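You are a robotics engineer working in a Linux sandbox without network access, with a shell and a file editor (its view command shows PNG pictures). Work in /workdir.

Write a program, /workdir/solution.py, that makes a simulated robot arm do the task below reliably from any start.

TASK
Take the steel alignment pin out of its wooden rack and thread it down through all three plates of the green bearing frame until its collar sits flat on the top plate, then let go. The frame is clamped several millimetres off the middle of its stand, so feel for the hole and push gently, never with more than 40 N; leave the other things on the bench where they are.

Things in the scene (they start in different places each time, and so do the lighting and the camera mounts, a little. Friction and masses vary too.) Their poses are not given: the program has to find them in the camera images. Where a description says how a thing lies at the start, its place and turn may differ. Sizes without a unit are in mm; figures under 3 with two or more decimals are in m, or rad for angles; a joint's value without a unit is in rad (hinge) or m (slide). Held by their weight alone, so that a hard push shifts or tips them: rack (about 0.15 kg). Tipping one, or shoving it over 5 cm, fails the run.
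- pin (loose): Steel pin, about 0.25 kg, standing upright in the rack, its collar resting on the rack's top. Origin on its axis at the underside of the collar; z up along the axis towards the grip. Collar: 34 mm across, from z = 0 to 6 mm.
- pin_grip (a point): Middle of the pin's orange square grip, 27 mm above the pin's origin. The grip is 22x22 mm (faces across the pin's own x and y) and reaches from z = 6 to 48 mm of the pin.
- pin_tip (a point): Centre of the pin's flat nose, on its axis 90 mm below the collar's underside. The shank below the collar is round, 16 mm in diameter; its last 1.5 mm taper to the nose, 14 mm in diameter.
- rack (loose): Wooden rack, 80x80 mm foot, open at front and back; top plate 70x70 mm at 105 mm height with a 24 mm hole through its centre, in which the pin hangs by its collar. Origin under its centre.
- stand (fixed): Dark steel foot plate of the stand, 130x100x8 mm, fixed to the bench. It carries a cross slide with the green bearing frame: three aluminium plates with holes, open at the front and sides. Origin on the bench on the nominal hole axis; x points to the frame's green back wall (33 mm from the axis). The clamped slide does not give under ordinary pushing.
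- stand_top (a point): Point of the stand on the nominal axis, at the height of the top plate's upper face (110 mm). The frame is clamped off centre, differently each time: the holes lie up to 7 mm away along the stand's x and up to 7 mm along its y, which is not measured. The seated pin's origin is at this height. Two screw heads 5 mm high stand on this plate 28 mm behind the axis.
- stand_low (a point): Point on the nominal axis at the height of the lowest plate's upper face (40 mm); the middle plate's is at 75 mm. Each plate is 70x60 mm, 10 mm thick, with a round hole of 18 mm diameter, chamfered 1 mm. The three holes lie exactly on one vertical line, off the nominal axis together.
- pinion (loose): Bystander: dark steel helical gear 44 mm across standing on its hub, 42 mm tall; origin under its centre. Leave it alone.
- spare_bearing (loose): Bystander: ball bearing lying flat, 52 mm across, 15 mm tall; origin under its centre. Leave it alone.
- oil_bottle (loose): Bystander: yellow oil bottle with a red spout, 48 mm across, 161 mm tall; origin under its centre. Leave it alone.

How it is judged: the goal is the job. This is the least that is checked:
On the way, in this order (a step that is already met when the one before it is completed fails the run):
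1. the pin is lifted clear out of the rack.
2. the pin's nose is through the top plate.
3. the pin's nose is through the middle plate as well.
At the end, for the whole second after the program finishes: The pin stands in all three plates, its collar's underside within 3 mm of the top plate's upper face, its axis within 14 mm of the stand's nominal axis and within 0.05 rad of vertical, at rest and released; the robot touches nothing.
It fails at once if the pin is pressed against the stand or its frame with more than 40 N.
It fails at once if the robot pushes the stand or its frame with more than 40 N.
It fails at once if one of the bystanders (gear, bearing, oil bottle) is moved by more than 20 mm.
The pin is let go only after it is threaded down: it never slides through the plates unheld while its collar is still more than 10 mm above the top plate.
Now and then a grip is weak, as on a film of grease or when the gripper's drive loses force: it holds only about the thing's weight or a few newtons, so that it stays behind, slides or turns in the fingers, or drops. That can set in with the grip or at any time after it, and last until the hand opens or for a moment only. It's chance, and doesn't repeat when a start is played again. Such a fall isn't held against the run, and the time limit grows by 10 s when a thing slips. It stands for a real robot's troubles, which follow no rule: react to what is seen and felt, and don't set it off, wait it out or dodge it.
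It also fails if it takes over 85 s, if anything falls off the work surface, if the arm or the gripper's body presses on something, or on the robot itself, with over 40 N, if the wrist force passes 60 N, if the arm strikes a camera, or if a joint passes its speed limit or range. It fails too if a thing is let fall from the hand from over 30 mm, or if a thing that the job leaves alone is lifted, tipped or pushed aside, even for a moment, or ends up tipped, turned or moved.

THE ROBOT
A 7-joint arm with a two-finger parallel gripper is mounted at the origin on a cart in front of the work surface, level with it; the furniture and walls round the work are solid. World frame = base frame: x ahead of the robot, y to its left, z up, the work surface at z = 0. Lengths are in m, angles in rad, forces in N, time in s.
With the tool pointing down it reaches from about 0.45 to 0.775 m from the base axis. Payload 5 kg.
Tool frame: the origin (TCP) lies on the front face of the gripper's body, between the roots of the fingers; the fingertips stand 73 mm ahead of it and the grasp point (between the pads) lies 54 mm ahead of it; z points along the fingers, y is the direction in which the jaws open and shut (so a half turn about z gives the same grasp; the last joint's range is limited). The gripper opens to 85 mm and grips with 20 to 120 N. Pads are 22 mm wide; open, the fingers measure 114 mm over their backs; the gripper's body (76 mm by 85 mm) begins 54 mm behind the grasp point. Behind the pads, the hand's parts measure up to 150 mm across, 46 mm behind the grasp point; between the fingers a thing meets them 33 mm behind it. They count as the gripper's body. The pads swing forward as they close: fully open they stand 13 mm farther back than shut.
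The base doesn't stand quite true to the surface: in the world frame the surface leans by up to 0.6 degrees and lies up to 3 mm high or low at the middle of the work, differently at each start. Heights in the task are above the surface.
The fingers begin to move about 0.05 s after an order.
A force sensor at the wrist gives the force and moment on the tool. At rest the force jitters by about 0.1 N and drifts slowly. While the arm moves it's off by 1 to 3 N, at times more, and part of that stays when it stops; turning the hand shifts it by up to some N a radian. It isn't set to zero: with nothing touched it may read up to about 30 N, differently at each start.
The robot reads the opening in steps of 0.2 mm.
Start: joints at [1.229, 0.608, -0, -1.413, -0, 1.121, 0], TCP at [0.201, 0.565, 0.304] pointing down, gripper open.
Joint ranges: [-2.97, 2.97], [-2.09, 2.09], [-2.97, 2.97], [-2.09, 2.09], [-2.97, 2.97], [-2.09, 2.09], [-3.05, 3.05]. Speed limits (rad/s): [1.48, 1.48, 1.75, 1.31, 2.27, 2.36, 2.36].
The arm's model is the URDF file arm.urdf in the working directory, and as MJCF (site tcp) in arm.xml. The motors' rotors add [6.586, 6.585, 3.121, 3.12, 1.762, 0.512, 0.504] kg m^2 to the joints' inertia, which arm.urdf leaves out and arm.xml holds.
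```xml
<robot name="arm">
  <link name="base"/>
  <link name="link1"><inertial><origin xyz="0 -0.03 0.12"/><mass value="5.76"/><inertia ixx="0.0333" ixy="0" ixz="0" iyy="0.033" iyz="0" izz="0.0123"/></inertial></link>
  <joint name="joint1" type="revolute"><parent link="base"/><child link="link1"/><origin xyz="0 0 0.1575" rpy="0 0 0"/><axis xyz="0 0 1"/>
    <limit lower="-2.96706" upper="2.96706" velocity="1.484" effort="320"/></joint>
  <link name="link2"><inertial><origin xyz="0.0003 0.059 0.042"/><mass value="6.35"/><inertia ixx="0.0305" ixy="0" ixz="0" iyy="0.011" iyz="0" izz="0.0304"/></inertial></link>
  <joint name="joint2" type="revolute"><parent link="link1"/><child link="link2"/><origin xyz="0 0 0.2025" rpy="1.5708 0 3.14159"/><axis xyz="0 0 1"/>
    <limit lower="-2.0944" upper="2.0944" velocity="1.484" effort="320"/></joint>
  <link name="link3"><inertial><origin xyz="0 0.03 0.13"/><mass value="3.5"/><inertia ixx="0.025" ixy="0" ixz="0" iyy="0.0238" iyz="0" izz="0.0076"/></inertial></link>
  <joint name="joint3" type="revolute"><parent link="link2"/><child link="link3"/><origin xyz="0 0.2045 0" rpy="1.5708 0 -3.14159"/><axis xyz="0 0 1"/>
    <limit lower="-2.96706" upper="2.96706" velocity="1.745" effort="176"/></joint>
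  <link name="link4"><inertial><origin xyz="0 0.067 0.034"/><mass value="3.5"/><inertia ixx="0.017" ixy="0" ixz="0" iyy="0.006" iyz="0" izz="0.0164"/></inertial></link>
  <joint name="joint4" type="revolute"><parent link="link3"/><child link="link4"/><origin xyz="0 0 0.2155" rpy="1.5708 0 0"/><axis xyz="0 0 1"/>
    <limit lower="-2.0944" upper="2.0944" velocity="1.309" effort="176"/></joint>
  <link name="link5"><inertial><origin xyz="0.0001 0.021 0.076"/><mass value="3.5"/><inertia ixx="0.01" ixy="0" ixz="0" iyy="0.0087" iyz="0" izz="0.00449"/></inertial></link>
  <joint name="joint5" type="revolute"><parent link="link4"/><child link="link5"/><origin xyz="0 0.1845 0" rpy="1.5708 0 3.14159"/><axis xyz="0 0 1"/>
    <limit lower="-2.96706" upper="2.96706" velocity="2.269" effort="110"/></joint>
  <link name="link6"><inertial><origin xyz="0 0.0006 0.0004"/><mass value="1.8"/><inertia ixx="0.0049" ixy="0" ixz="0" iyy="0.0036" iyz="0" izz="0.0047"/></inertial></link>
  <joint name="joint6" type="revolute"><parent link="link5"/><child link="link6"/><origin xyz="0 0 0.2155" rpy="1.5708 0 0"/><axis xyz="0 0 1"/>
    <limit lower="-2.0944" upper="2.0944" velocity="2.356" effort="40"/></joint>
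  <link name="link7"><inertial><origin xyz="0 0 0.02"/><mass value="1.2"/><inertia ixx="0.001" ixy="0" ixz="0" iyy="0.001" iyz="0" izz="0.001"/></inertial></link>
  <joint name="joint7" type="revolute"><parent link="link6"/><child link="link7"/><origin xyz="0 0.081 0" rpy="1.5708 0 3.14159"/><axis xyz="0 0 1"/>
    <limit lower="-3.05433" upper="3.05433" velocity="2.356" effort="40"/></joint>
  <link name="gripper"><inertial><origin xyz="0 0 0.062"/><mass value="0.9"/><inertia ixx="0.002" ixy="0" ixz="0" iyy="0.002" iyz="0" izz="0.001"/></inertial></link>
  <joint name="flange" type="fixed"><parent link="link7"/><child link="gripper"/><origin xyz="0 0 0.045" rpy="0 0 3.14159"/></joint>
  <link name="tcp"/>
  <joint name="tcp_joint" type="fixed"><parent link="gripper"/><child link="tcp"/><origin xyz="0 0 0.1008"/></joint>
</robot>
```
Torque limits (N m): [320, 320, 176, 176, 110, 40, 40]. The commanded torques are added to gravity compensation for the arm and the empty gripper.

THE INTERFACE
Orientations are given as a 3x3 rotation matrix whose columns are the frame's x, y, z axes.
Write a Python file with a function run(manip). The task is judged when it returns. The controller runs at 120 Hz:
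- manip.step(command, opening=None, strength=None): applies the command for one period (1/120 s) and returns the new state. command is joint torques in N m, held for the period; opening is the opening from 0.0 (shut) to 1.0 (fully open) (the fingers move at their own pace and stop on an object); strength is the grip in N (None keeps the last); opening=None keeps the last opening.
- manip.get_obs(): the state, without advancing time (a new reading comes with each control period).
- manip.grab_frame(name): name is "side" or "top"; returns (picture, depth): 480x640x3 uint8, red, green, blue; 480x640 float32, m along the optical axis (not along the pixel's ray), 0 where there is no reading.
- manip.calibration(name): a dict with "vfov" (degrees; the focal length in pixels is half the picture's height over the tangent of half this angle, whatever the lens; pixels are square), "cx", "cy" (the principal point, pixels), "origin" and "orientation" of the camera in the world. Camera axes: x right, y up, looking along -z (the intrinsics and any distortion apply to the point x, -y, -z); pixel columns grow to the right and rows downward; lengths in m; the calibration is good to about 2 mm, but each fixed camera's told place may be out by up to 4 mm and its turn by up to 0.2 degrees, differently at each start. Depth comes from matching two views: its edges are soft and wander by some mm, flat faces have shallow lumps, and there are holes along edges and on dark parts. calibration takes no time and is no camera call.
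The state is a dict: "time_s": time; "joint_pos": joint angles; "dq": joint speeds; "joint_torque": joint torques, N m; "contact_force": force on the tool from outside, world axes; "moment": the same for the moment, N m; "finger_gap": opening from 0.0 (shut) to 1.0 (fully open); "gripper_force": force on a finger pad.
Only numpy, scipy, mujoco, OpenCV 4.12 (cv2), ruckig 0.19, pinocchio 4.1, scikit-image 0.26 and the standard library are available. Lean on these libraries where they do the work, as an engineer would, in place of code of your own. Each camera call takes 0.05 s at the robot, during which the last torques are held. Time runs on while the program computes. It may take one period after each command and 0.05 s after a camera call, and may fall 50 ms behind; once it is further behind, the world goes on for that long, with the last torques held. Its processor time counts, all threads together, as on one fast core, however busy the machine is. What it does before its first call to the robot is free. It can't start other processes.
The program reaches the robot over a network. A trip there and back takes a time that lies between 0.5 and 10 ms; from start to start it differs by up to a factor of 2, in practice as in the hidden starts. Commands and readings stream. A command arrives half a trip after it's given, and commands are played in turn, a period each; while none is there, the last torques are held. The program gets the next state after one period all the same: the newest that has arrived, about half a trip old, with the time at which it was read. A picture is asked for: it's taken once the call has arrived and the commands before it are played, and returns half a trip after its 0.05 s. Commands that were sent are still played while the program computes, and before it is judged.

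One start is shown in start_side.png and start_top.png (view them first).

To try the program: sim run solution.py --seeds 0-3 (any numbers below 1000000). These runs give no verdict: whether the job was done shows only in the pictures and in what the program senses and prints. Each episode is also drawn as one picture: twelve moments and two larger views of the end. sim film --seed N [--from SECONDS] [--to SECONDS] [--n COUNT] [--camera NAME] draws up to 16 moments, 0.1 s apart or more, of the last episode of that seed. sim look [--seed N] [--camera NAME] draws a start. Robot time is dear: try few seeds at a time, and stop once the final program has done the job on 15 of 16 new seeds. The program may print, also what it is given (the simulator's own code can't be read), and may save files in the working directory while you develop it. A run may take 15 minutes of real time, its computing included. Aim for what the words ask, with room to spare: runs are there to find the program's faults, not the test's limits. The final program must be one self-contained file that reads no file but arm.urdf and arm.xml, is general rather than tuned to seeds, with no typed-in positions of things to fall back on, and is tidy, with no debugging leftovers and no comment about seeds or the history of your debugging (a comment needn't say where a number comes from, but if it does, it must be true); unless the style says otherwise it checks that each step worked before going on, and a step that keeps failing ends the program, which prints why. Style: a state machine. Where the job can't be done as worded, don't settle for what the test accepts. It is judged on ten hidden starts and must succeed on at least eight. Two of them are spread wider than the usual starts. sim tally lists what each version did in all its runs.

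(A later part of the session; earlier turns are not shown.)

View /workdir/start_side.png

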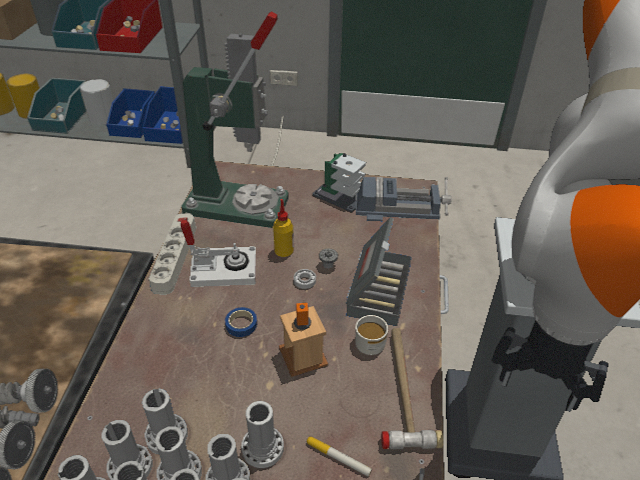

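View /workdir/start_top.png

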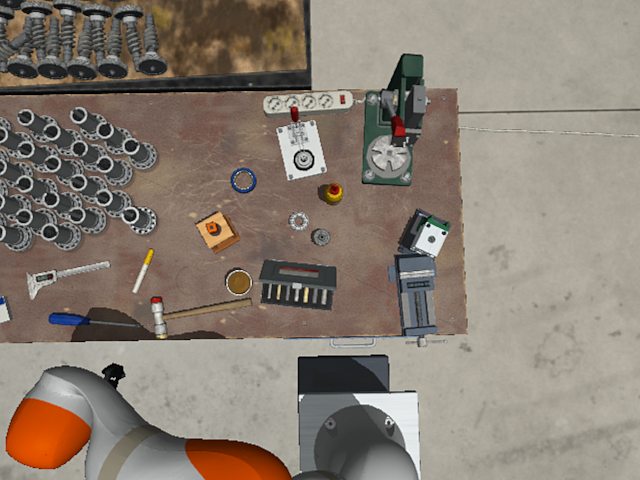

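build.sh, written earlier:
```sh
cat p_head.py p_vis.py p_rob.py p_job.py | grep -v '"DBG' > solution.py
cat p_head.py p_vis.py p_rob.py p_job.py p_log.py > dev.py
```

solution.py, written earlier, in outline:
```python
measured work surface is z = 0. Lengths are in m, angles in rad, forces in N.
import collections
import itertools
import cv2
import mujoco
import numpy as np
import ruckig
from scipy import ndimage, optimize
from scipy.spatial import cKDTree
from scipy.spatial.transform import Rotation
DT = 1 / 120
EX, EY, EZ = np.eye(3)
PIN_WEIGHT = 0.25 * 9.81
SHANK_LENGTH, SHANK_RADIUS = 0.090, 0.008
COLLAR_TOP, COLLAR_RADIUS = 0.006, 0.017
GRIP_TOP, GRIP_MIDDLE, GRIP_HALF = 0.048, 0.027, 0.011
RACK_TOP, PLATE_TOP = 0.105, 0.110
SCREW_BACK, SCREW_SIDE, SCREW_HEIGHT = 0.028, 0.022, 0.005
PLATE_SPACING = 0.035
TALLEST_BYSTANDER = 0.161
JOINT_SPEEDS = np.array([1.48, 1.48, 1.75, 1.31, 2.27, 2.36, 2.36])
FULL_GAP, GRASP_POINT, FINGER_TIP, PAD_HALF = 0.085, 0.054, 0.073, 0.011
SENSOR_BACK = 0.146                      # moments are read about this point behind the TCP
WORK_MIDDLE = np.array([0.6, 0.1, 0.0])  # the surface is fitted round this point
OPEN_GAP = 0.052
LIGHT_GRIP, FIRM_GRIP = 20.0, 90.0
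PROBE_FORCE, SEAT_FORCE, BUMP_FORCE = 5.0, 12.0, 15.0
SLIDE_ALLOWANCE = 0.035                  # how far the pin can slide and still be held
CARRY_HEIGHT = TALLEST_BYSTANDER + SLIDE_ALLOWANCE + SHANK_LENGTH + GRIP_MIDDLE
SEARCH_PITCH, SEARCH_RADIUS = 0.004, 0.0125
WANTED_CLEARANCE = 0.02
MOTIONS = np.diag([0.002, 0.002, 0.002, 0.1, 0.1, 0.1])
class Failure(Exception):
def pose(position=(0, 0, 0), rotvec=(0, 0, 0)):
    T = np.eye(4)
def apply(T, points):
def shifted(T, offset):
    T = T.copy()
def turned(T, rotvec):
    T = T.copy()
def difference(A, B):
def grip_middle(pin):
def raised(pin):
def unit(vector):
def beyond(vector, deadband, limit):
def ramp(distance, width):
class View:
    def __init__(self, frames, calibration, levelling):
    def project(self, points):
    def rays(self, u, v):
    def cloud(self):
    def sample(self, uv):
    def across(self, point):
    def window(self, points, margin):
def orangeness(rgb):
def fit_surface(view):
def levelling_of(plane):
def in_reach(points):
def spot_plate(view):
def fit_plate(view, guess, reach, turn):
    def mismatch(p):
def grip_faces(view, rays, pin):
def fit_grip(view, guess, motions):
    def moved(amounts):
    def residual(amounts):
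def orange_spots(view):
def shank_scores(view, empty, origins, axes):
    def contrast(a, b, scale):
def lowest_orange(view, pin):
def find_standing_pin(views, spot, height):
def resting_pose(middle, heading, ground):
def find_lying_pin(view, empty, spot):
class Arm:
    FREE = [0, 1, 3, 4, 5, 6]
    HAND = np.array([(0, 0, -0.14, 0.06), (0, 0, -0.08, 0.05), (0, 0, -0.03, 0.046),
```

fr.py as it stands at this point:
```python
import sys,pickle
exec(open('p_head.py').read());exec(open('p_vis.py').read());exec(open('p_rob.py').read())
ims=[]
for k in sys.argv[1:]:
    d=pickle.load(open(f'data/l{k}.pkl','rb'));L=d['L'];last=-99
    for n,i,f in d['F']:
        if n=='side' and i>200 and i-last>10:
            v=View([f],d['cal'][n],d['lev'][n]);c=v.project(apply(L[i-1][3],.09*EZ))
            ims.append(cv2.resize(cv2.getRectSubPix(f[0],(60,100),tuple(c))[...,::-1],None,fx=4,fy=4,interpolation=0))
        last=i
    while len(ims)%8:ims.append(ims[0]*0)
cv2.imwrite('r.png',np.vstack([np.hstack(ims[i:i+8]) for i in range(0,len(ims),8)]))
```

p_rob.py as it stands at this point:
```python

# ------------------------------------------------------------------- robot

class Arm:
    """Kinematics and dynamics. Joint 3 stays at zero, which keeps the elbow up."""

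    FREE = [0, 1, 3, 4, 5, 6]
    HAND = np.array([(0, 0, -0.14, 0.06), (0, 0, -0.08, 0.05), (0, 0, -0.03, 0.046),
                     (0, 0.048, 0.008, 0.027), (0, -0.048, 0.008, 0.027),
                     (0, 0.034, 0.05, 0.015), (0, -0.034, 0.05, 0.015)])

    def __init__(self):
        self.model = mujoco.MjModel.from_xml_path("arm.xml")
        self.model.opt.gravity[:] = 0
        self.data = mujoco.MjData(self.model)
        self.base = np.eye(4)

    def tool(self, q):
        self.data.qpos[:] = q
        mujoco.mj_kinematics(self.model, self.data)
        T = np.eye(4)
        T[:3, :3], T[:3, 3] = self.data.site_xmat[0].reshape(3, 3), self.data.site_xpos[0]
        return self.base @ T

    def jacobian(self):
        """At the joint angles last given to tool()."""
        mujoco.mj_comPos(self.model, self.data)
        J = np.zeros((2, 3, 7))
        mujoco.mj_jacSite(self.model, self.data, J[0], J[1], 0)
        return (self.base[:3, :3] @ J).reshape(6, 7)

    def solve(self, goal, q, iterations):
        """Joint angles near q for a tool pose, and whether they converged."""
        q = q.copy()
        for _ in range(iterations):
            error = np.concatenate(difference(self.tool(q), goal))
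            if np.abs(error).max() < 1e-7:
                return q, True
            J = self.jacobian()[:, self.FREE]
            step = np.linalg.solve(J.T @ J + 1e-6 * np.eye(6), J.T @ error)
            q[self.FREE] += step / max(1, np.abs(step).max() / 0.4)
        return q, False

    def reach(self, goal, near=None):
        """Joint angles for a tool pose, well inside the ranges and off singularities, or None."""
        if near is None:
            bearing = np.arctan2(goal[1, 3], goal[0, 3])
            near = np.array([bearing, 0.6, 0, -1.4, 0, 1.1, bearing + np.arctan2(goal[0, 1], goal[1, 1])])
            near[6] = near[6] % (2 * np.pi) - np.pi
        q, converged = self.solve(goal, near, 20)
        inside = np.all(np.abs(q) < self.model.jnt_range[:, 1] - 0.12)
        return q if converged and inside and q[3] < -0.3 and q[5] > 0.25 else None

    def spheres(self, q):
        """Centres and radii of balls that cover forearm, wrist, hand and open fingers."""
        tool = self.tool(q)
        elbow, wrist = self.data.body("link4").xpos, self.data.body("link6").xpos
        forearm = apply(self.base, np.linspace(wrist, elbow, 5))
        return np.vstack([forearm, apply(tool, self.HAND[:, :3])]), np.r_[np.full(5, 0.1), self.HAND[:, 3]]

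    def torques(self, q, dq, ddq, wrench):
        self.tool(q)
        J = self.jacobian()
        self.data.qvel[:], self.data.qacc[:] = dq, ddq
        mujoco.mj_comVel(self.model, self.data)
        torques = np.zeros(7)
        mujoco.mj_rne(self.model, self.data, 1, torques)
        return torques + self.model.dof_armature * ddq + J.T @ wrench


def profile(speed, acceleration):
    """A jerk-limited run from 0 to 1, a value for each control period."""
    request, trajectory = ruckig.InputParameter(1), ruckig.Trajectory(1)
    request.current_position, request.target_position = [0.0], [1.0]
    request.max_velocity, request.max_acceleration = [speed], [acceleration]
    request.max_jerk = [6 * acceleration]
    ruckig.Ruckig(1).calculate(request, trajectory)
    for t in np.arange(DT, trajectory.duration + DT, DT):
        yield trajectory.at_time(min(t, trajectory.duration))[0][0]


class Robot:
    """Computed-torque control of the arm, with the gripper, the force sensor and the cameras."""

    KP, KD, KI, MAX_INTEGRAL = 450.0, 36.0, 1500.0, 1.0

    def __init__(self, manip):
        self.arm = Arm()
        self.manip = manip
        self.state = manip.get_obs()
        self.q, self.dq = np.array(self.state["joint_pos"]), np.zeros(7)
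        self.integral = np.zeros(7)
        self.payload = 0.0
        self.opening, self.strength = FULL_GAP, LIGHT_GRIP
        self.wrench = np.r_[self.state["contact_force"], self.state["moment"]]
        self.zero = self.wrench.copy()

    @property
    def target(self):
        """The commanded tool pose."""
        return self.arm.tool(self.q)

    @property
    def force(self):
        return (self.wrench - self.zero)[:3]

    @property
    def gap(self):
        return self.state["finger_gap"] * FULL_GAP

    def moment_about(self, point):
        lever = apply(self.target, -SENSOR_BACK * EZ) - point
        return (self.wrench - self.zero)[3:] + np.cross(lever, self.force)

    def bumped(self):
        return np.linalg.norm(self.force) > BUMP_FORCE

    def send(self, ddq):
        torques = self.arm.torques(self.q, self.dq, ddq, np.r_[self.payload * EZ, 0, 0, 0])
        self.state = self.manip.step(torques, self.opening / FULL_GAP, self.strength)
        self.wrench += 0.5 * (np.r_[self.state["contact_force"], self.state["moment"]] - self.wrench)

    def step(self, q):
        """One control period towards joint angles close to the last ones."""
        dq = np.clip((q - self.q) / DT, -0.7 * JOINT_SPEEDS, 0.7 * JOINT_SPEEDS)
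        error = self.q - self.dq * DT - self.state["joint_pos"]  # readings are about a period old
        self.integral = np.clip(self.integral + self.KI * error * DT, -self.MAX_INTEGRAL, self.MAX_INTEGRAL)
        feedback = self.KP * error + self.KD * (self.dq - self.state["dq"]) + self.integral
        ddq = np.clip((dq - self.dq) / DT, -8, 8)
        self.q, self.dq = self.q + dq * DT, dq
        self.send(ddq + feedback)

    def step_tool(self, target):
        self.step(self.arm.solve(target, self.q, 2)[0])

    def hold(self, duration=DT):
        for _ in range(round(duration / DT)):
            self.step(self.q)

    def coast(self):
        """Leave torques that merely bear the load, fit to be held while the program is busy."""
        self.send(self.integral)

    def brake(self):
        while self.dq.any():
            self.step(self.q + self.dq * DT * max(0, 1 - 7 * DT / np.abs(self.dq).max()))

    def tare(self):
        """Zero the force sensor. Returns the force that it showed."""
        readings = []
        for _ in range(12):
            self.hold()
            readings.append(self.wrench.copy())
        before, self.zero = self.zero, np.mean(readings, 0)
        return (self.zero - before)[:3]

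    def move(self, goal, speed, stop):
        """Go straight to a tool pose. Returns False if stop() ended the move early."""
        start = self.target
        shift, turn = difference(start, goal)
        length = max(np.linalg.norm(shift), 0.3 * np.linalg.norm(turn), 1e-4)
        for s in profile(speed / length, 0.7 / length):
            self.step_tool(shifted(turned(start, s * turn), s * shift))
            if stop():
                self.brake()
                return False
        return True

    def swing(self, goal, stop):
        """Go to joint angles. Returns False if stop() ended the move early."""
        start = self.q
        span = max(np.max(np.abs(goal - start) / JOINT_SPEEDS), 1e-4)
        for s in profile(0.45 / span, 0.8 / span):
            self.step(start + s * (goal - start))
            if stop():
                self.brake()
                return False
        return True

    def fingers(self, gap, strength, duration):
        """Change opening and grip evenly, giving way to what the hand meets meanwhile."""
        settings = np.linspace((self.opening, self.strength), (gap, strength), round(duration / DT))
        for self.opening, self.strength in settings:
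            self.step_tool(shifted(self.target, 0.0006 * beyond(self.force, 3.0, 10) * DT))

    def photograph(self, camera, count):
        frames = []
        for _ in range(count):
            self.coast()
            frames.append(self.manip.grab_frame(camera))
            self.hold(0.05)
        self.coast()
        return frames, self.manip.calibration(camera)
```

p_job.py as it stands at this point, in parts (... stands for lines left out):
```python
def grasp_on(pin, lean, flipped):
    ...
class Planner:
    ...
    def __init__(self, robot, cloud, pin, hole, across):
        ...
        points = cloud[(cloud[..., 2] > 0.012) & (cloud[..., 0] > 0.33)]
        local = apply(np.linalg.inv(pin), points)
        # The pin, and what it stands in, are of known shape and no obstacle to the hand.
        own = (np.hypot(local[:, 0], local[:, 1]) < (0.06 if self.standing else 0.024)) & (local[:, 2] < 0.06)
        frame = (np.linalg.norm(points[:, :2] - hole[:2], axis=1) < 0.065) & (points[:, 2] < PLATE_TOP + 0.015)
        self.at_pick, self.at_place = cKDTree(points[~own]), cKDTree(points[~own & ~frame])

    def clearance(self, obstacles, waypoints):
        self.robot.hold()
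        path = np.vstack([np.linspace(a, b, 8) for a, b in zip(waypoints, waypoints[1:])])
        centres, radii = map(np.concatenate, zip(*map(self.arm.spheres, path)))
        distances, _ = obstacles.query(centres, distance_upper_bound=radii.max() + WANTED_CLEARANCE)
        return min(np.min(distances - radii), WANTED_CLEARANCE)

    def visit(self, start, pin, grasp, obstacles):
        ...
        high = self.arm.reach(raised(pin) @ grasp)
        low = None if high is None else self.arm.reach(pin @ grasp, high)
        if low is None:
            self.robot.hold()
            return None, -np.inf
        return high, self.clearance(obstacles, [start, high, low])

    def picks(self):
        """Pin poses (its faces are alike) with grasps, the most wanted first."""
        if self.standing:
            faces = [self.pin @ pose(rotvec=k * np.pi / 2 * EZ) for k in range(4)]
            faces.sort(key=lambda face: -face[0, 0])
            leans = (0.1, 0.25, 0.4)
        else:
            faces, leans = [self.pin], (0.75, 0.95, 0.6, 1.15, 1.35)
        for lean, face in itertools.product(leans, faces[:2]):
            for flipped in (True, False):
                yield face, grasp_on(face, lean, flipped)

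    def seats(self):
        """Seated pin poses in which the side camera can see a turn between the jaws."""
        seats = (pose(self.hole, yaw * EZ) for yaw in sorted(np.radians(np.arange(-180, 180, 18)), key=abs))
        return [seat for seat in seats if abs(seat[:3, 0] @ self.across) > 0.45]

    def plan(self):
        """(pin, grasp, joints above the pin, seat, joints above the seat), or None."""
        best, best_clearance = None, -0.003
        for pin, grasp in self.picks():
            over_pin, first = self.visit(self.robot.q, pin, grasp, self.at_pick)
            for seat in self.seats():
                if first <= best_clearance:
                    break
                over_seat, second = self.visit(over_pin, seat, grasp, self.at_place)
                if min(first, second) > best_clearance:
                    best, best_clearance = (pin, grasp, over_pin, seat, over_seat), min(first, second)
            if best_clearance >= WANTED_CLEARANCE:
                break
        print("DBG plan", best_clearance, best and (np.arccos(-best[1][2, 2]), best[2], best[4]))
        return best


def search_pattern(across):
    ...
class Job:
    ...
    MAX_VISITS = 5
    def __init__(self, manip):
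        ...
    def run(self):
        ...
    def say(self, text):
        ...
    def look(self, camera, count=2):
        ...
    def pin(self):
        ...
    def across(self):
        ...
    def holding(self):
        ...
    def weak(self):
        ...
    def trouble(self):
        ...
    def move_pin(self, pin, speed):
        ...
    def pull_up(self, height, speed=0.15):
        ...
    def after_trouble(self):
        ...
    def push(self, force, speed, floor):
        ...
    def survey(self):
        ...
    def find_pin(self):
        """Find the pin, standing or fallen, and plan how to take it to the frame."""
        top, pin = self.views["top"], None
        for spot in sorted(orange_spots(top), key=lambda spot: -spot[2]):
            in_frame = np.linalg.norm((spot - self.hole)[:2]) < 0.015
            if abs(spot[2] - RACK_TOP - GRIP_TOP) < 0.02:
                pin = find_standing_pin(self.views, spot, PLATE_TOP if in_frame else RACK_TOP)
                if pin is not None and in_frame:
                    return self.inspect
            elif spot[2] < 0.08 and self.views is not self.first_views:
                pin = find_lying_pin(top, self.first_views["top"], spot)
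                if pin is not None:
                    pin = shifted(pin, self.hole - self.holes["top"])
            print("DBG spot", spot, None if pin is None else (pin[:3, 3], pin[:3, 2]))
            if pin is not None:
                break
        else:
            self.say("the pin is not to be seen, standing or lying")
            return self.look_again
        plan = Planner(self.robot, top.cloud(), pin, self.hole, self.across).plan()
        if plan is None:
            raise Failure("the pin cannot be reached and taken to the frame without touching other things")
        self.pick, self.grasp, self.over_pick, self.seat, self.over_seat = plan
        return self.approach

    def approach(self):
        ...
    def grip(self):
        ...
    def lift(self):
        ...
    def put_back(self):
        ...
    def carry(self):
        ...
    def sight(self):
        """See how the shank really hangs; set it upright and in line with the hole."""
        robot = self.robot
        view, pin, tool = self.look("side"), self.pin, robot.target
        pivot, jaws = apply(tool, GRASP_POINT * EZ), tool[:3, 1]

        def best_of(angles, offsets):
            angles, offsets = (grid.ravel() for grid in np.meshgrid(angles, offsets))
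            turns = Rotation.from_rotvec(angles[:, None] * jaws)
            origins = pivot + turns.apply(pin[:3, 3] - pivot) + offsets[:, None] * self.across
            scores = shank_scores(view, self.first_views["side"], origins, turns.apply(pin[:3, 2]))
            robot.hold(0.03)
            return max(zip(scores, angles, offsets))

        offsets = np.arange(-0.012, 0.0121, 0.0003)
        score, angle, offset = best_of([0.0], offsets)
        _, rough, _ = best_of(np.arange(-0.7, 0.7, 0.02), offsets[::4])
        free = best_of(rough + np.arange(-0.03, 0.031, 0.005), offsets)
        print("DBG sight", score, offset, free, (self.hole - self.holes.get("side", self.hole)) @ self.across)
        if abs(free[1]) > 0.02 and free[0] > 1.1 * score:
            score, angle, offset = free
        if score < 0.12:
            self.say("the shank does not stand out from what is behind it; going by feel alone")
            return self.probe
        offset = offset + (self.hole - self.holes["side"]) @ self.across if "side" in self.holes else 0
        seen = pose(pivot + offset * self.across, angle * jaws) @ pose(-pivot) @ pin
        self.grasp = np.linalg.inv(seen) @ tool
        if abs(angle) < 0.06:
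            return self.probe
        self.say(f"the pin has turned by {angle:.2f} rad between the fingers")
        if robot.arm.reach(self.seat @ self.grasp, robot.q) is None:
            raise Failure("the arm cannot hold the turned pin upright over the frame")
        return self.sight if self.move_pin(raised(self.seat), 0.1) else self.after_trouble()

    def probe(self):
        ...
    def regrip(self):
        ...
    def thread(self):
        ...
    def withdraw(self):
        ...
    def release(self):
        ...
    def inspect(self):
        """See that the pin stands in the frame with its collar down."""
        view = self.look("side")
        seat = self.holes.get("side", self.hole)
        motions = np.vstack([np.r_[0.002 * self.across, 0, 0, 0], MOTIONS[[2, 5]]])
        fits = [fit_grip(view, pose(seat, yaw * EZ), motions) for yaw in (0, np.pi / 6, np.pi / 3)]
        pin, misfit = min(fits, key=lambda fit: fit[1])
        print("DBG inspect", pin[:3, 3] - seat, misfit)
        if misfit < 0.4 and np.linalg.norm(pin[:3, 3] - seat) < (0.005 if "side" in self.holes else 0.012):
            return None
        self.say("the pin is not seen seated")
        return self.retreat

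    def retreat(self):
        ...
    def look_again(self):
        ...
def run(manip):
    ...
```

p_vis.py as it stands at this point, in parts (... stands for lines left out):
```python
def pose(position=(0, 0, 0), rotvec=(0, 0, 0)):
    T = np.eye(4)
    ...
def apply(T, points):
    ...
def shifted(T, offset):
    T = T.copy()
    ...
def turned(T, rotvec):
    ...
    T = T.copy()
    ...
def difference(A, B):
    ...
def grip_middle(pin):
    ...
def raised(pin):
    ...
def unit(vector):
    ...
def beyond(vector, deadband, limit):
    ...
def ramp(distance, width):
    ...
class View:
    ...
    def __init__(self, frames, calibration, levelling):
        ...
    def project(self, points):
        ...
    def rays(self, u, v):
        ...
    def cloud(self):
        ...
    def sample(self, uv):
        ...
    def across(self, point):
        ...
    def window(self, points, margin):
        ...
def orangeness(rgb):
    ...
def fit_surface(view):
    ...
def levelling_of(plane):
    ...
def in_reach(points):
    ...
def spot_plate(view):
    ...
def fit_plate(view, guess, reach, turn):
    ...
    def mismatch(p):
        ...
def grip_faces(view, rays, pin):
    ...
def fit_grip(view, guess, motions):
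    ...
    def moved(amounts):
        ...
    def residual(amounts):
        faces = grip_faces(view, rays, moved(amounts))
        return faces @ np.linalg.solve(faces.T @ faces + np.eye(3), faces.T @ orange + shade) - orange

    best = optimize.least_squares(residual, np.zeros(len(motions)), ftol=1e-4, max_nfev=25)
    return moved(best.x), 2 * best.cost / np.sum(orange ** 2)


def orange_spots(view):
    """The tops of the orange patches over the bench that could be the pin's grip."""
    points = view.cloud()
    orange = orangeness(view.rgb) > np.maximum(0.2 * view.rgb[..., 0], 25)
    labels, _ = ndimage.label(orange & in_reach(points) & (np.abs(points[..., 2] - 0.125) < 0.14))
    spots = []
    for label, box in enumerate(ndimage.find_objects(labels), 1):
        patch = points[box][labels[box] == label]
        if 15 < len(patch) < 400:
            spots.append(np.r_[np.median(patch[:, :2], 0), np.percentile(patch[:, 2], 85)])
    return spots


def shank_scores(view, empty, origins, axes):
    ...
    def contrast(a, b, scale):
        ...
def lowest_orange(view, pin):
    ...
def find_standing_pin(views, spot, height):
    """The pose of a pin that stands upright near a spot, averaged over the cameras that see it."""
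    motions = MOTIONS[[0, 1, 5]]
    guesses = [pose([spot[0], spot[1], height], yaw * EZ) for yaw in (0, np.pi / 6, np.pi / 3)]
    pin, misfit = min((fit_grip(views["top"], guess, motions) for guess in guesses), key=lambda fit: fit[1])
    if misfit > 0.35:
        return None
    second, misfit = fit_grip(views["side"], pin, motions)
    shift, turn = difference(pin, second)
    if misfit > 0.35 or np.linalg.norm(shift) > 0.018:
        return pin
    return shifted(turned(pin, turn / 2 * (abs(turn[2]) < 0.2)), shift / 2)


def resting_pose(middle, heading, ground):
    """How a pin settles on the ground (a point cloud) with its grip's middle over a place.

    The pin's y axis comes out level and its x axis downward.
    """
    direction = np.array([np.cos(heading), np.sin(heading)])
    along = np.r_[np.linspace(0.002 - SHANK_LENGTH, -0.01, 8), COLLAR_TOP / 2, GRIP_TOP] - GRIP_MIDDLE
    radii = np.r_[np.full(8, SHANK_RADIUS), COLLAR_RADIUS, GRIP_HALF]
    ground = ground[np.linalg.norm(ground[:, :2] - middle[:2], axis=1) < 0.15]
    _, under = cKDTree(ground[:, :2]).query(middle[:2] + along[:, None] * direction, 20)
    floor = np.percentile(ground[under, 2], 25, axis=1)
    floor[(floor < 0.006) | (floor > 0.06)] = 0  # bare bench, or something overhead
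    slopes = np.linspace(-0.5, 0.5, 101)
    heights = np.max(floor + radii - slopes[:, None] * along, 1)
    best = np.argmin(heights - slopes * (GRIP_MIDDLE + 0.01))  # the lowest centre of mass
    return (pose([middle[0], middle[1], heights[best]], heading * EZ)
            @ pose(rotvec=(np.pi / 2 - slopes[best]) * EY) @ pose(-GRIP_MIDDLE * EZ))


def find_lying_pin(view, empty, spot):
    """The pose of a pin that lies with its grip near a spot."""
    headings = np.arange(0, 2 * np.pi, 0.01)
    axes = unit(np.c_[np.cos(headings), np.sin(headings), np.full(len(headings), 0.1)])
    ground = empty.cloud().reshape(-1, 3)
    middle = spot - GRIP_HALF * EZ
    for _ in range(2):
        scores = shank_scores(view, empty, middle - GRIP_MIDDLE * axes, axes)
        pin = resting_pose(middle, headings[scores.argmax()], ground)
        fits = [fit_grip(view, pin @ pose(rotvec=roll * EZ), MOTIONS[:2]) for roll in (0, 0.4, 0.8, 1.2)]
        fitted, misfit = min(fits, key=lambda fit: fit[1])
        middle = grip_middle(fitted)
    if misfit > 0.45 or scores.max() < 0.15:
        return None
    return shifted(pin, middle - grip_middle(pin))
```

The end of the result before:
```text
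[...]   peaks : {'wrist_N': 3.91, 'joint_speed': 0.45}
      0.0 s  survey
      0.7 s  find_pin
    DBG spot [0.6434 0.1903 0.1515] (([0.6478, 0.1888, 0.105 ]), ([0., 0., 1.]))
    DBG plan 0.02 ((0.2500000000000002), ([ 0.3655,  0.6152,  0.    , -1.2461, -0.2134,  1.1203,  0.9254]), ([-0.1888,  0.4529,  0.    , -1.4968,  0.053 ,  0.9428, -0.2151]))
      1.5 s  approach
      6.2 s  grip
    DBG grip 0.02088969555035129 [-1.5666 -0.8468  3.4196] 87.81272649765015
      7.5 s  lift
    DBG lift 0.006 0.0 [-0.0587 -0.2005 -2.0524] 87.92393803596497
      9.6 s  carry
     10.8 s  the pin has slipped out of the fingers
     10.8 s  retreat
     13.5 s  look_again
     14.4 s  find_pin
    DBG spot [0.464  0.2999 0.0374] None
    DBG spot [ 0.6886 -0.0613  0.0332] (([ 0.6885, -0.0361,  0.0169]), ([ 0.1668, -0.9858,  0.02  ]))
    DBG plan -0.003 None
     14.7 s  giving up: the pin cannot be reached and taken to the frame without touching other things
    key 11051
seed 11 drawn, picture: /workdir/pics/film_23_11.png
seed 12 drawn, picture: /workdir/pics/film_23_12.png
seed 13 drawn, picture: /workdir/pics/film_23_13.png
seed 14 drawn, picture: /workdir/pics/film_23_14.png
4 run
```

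```bash
cd /workdir; cat > t3.py <<'E'
import sys,pickle,time
exec(''.join(open(f'p_{n}.py').read() for n in('head','vis','rob','job')))
np.set_printoptions(precision=3,suppress=True,linewidth=150)
ims=[]
class R:
    def hold(s,*a): s.n+=1
for k in sys.argv[1:]:
    d=pickle.load(open(f'data/l{k}.pkl','rb'));F={n:[f for m,i,f in d['F'] if m==n] for n in d['cal']}
    mk=lambda n,f:View(f,d['cal'][n],d['lev'][n])
    j=[i for i,f in enumerate(d['F']) if f[0]=='top'][5]
    e,v,sd=mk('top',F['top'][:3]),mk('top',F['top'][3:6]),mk('side',[f[2] for f in d['F'][j+1:j+4]])
    hole=np.r_[fit_plate(e,spot_plate(e),.009,.48)[0][:2],.11]
    for sp in orange_spots(v):
        pin=find_lying_pin(v,e,sp)
        if pin is None: continue
        col=[]
        for w in(v,sd):
            c=w.project(pin[:3,3]).round();im=cv2.resize(cv2.getRectSubPix(w.rgb.astype('u1'),(121,121),tuple(c))[...,::-1],None,fx=4,fy=4,interpolation=0)
            for p in w.project(apply(pin,np.outer([-.09,-.045,0,.048],EZ))): cv2.circle(im,tuple(((p-c+60.5)*4).astype(int)),2,(0,255,0),-1)
            col.append(im)
        ims.append(np.vstack(col))
        r=R();r.n=0;r.arm=Arm();r.arm.base=d['base'];r.q=d['L'][0][2];P=Planner(r,v.cloud(),pin,hole,sd.across(hole));print(k,hole,pin[:3,3],pin[:3,2])
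        for f,g in P.picks():
            q,c=P.visit(r.q,f,g,P.at_pick)
            if q is not None: print('  ',round(np.arccos(-g[2,2]),2),round(c,3),(np.array([P.visit(q,s,g,P.at_place)[1] for s in P.seats()])*1000).round())
        r.n=0;P.plan();print('ticks',r.n)
cv2.imwrite('r.png',np.hstack(ims))
E
python3 t3.py 41890 35161 8183 11051
```

View /workdir/r.png

```text
41890 [ 0.556 -0.087  0.11 ] [0.522 0.029 0.032] [-0.89  -0.161 -0.426]
DBG plan -0.003 None
ticks 10
35161 [ 0.537 -0.096  0.11 ] [0.599 0.043 0.017] [ 0.944 -0.327 -0.04 ]
   1.15 -0.066 [-inf -inf -inf -inf -inf -inf -67. -inf -inf -inf -inf -inf -inf -inf]
   1.15 -0.066 [-inf -inf -inf -inf -inf -inf -67. -inf -inf -inf -inf -inf -inf -inf]
   1.35 -0.049 [-inf -inf -inf -inf -inf -inf -64. -inf -inf -inf -inf -inf -inf -inf]
   1.35 -0.049 [-inf -inf -inf -inf -inf -inf -64. -inf -inf -inf -inf -inf -inf -inf]
DBG plan -0.003 None
ticks 10
8183 [ 0.571 -0.165  0.11 ] [0.588 0.039 0.017] [-0.969 -0.225  0.1  ]
   1.35 -0.01 [-inf -inf -inf -inf  20. -inf  20. -inf -inf -inf -inf -inf -inf -inf]
DBG plan -0.003 None
ticks 10
11051 [ 0.615 -0.106  0.11 ] [ 0.686 -0.035  0.017] [ 0.167 -0.986  0.02 ]
   0.75 -0.053 [-inf -inf -22. -21. -21. -40. -21. -87. -inf -inf -inf -inf -inf -inf]
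   0.75 -0.053 [-inf -inf -23. -21. -21. -40. -21. -87. -inf -inf -inf -inf -inf -inf]
   0.95 -0.074 [-inf -inf -inf -inf -24. -56. -24. -inf -inf -inf -inf -inf -inf -inf]
   0.95 -0.074 [-inf -inf -inf -inf -24. -56. -24. -inf -inf -inf -inf -inf -inf -inf]
   0.6 -0.069 [-inf -inf -22. -21. -23. -39. -21. -84. -21. -70. -inf -inf -inf -inf]
   0.6 -0.069 [-inf -inf -21. -21. -21. -39. -21. -84. -21. -70. -inf -inf -inf -inf]
   1.15 -0.067 [-inf -inf -inf -inf -23. -67. -23. -inf -inf -inf -inf -inf -inf -inf]
   1.15 -0.067 [-inf -inf -inf -inf -23. -67. -23. -inf -inf -inf -inf -inf -inf -inf]
   1.35 -0.057 [-inf -inf -inf -inf -17. -69. -17. -inf -inf -inf -inf -inf -inf -inf]
   1.35 -0.057 [-inf -inf -inf -inf -17. -69. -17. -inf -inf -inf -inf -inf -inf -inf]
DBG plan -0.003 None
ticks 10
```

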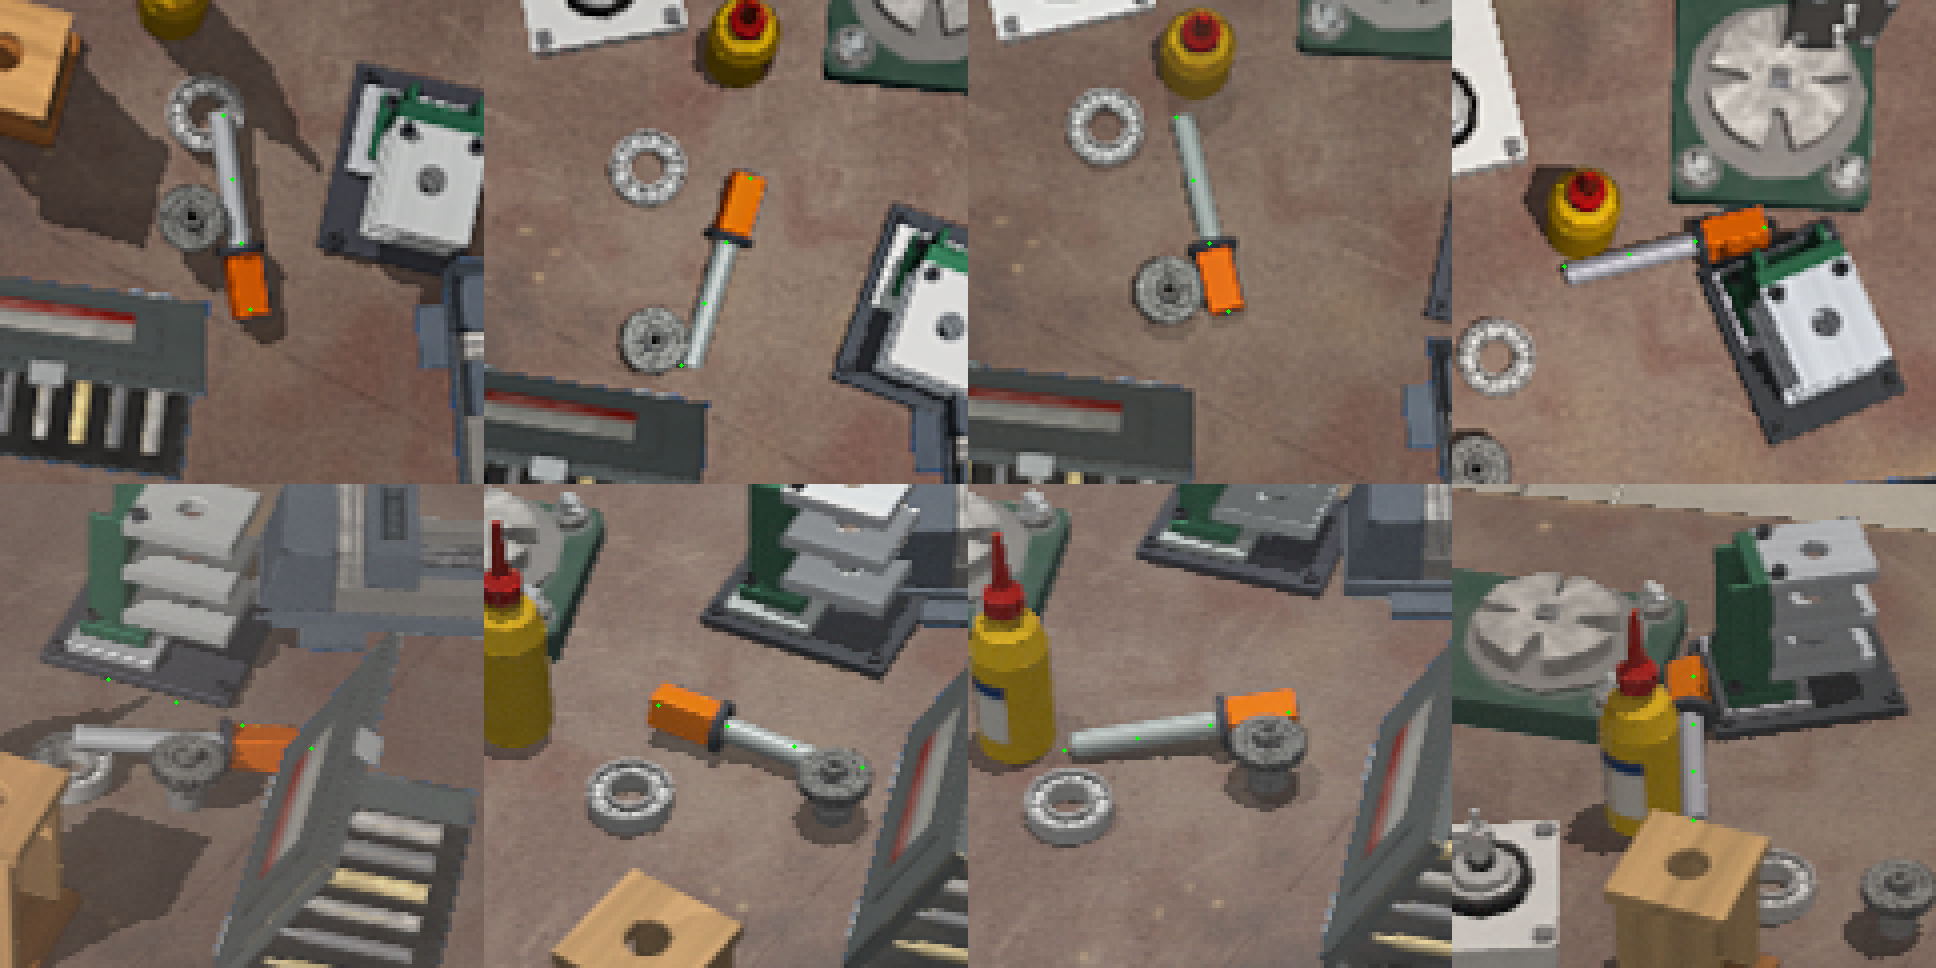

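```bash
cd /workdir; python3 - <<'E'
s=open('p_rob.py').read()
a=s.index('    def reach(');b=s.index('    def spheres(')
s=s[:a]+'''    def reach(self, goal):
        """Joint angles for a tool pose, well inside the ranges and off singularities, or None."""
        goal = np.linalg.inv(self.base) @ goal
        x, y, z = apply(goal, -self.WRIST * EZ) - self.SHOULDER * EZ
        bend = (x * x + y * y + z * z - self.UPPER_ARM ** 2 - self.FOREARM ** 2) / (2 * self.UPPER_ARM * self.FOREARM)
        elbow, bearing = np.arccos(np.clip(bend, -1, 1)), np.arctan2(y, x)
        shoulder = (np.arctan2(np.hypot(x, y), z)
                    - np.arctan2(self.FOREARM * np.sin(elbow), self.UPPER_ARM + self.FOREARM * np.cos(elbow)))
        forearm = Rotation.from_euler("ZY", [bearing, shoulder + elbow])
        wrist = (forearm.inv() * Rotation.from_matrix(goal[:3, :3] * (-1, -1, 1))).as_euler("ZYZ")
        q = np.r_[bearing, shoulder, 0, -elbow, wrist]
        inside = np.all(np.abs(q) < self.model.jnt_range[:, 1] - 0.08)
        return q if inside and elbow > 0.3 and q[5] > 0.25 else None

'''+s[b:]
s=s.replace("    HAND =","    SHOULDER, UPPER_ARM, FOREARM, WRIST = 0.36, 0.42, 0.40, 0.2268\n    HAND =")
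s=s.replace("(0, 0.034, 0.05, 0.015), (0, -0.034, 0.05, 0.015)]","(0, 0.036, 0.04, 0.015), (0, -0.036, 0.04, 0.015),\n                     (0, 0.031, 0.06, 0.011), (0, -0.031, 0.06, 0.011)]")
open('p_rob.py','w').write(s)

s=open('p_job.py').read()
a=s.index('    def clearance(');b=s.index('    def picks(')
s=s[:a]+'''    def visit(self, start, pin, grasp, carrying):
        """Joint angles above a pin pose, and the clearance on the way there and down."""
        self.robot.hold()
        high, low = self.arm.reach(raised(pin) @ grasp), self.arm.reach(pin @ grasp)
        if high is None or low is None or np.abs(high - low).max() > 1.3:
            return None, -np.inf
        swing = np.linspace(start, high, 10)
        nose = apply(np.linalg.inv(grasp), -SHANK_LENGTH * EZ)
        if carrying and min(apply(self.arm.tool(q), nose)[2] for q in swing) < TALLEST_BYSTANDER + 0.02:
            return None, -np.inf
        path = np.vstack([swing, np.linspace(high, low, 8)])
        centres, radii = map(np.concatenate, zip(*map(self.arm.spheres, path)))
        obstacles = self.at_place if carrying else self.at_pick
        distances, _ = obstacles.query(centres, distance_upper_bound=radii.max() + WANTED_CLEARANCE)
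        return high, min(np.min(distances - radii), WANTED_CLEARANCE)

'''+s[b:]
s=s.replace("pin, grasp, self.at_pick)","pin, grasp, carrying=False)").replace("seat, grasp, self.at_place)","seat, grasp, carrying=True)")
s=s.replace("(0.75, 0.95, 0.6, 1.15, 1.35)","(0.75, 0.95, 0.6, 1.15, 1.3, 1.45, 1.6)")
s=s.replace("np.arange(-180, 180, 18)","np.arange(-180, 180, 12)").replace("> 0.45]","> 0.35]")
s=s.replace("reach(self.seat @ self.grasp, robot.q)","reach(self.seat @ self.grasp)")
s=s.replace('''            elif spot[2] < 0.08 and self.views is not self.first_views:
                pin = find_lying_pin(top, self.first_views["top"], spot)
                if pin is not None:
                    pin = shifted(pin, self.hole - self.holes["top"])
''','''            elif spot[2] < 0.045 and self.views is not self.first_views:
                pin = find_lying_pin(self.views, self.first_views, spot, 2 * (self.hole - self.holes["top"]))
''')
open('p_job.py','w').write(s)

s=open('p_vis.py').read()
s=s[:s.index('def resting_pose')]+'''def lying_pose(middle, heading, slope):
    """A pin with its collar or grip on the bench, its y axis level and its x axis downward."""
    height = max(COLLAR_RADIUS + slope * GRIP_MIDDLE, GRIP_HALF - slope * (GRIP_TOP - GRIP_MIDDLE))
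    return (pose([middle[0], middle[1], height], heading * EZ)
            @ pose(rotvec=(np.pi / 2 - slope) * EY) @ pose(-GRIP_MIDDLE * EZ))


def find_lying_pin(views, empty, spot, disagreement):
    """The pose of a pin that lies with its grip near a spot.

    disagreement is how far the side camera sees things from where the top camera does.
    """
    headings = np.arange(0, 2 * np.pi, 0.01)
    slopes = np.arange((COLLAR_RADIUS - SHANK_RADIUS) / SHANK_LENGTH, -0.4, -0.02)
    middle, slope = spot - GRIP_HALF * EZ, slopes[0]
    for _ in range(3):
        axes = unit(np.c_[np.cos(headings), np.sin(headings), np.full(len(headings), slope)])
        scores = shank_scores(views["top"], empty["top"], middle - GRIP_MIDDLE * axes, axes)
        heading = headings[scores.argmax()]
        guesses = [lying_pose(middle, heading, slope) @ pose(rotvec=roll * EZ) for roll in (0, 0.4, 0.8, 1.2)]
        fitted, misfit = best_grip_fit(views["top"], guesses, MOTIONS[:2])
        if misfit > 0.6:
            return None
        middle = grip_middle(fitted)
        # The nose rests on the bench, unless the side camera clearly shows it propped up.
        pins = np.array([lying_pose(middle, heading, each) for each in slopes])
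        seen = np.max([shank_scores(views["side"], empty["side"], pins[:, :3, 3] + disagreement + slack * EZ,
                                    pins[:, :3, 2]) for slack in np.linspace(-0.004, 0.004, 9)], 0)
        slope = slopes[seen.argmax() if seen.max() > 1.15 * seen[0] + 0.05 else 0]
    if misfit > 0.4 or scores.max() < 0.25:
        return None
    return lying_pose(middle + disagreement / 2, heading, slope)

'''
s=s.replace('''def orange_spots''','''def best_grip_fit(view, guesses, motions):
    return min((fit_grip(view, guess, motions) for guess in guesses), key=lambda fit: fit[1])


def upright_guesses(origin):
    return [pose(origin, yaw * EZ) for yaw in (0, np.pi / 6, np.pi / 3)]


def orange_spots''')
a=s.index("    guesses = [pose([spot[0]");b=s.index("    if misfit > 0.35:\n")
s=s[:a]+'''    pin, misfit = best_grip_fit(views["top"], upright_guesses([spot[0], spot[1], height]), motions)\n'''+s[b:]
open('p_vis.py','w').write(s)
s=open('p_job.py').read()
a=s.index("        fits = [fit_grip(");b=s.index('        print("DBG inspect')
s=s[:a]+"        pin, misfit = best_grip_fit(view, upright_guesses(seat), motions)\n"+s[b:]
open('p_job.py','w').write(s)
s=open('t3.py').read()
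s=s.replace("P.at_pick","False").replace("P.at_place","True").replace("find_lying_pin(v,e,sp)","find_lying_pin(dict(top=v,side=sd),dict(top=e,side=es),sp,dis)")
s=s.replace("    for sp in","    es=mk('side',F['side'][:3]);pt=fit_plate(e,spot_plate(e),.009,.48)[0];dis=np.r_[(fit_plate(es,pt,.015,0)[0]-pt)[:2],0]\n    for sp in")
s=s.replace("(np.array([P.visit(q,s,g,True)[1] for s in P.seats()])*1000).round()","{int(round(np.degrees(np.arctan2(s[1,0],s[0,0])))):int(x*1000) for s in P.seats() if (x:=P.visit(q,s,g,True)[1])>-1}")
open('t3.py','w').write(s)
E
sh build.sh; python3 -c "
from solution import *
a=Arm();q=np.array([.3,.7,0,-1.2,.8,1.3,-2.]);print(a.reach(a.tool(q)))"; python3 t3.py 41890 35161 8183 11051
```

```text
[ 0.29999717  0.70000083  0.         -1.20000302  0.80000023  1.29999835
 -2.00000435]
41890 [ 0.556 -0.087  0.11 ] [0.528 0.032 0.017] [-0.981 -0.177 -0.08 ]
   1.6 -0.007 {48: 10, -60: -81}
DBG plan -0.003 None
ticks 14
35161 [ 0.537 -0.096  0.11 ] [0.6   0.045 0.017] [ 0.94  -0.325  0.1  ]
   1.15 -0.055 {48: -75, 60: -77, 72: -78, -108: -38, -120: -38}
   1.15 -0.055 {48: -75, 60: -77, 72: -78, -108: -38, -120: -38}
   1.3 -0.033 {48: -46, 60: -49, 72: -52, -108: -13, -120: -14}
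   1.3 -0.033 {48: -46, 60: -49, 72: -52, -108: -13, -120: -14}
   1.45 0.001 {48: -11, 60: -15, 72: -19, -108: 6}
   1.45 0.001 {48: -11, 60: -15, 72: -19, -108: 6}
   1.6 0.007 {48: 12, 60: 15, 72: 6, -108: -16}
   1.6 0.007 {48: 12, 60: 15, 72: 6, -108: -16}
DBG plan 0.006915454483540983 (np.float64(1.6), array([ 0.09 ,  0.51 ,  0.   , -1.384, -0.064,  1.123,  0.447]), array([-0.729,  0.76 ,  0.   , -1.938,  1.587,  1.597, -2.707]))
ticks 49
8183 [ 0.571 -0.165  0.11 ] [0.585 0.039 0.017] [-0.969 -0.225  0.1  ]
   1.3 -0.012 {36: 20, 48: 20, 60: 20, 72: 20}
   1.3 -0.012 {36: 20}
   1.45 -0.013 {36: 20, 48: 20, -60: -71, 60: 20, 72: 20}
   1.45 -0.013 {36: 20, -60: -71}
   1.6 -0.013 {36: 13, 48: 9, -60: -93}
DBG plan -0.003 None
ticks 14
11051 [ 0.615 -0.106  0.11 ] [ 0.689 -0.038  0.029] [ 0.146 -0.917 -0.371]
   0.95 -0.08 {24: -23, 36: -23, 48: -23, 60: -23, 72: -23}
   0.95 -0.08 {24: -23, 36: -23, 48: -23, 60: -23, 72: -23}
   1.15 -0.061 {36: -23, 48: -23, 60: -23, 72: -23}
   1.15 -0.061 {36: -23, 48: -23, 60: -23, 72: -23}
   1.3 -0.053 {36: -24, 48: -24, 60: -24, 72: -24}
   1.3 -0.053 {36: -24, 48: -24, 60: -24, 72: -24}
   1.45 -0.065 {36: -20, 48: -20, 60: -20, 72: -20}
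   1.45 -0.065 {36: -20, 48: -20, 60: -20, 72: -20}
   1.6 -0.07 {36: -22, 48: -22, 60: -22, 72: -22}
   1.6 -0.07 {36: -22, 48: -22, 60: -22, 72: -22}
DBG plan -0.003 None
ticks 14
```

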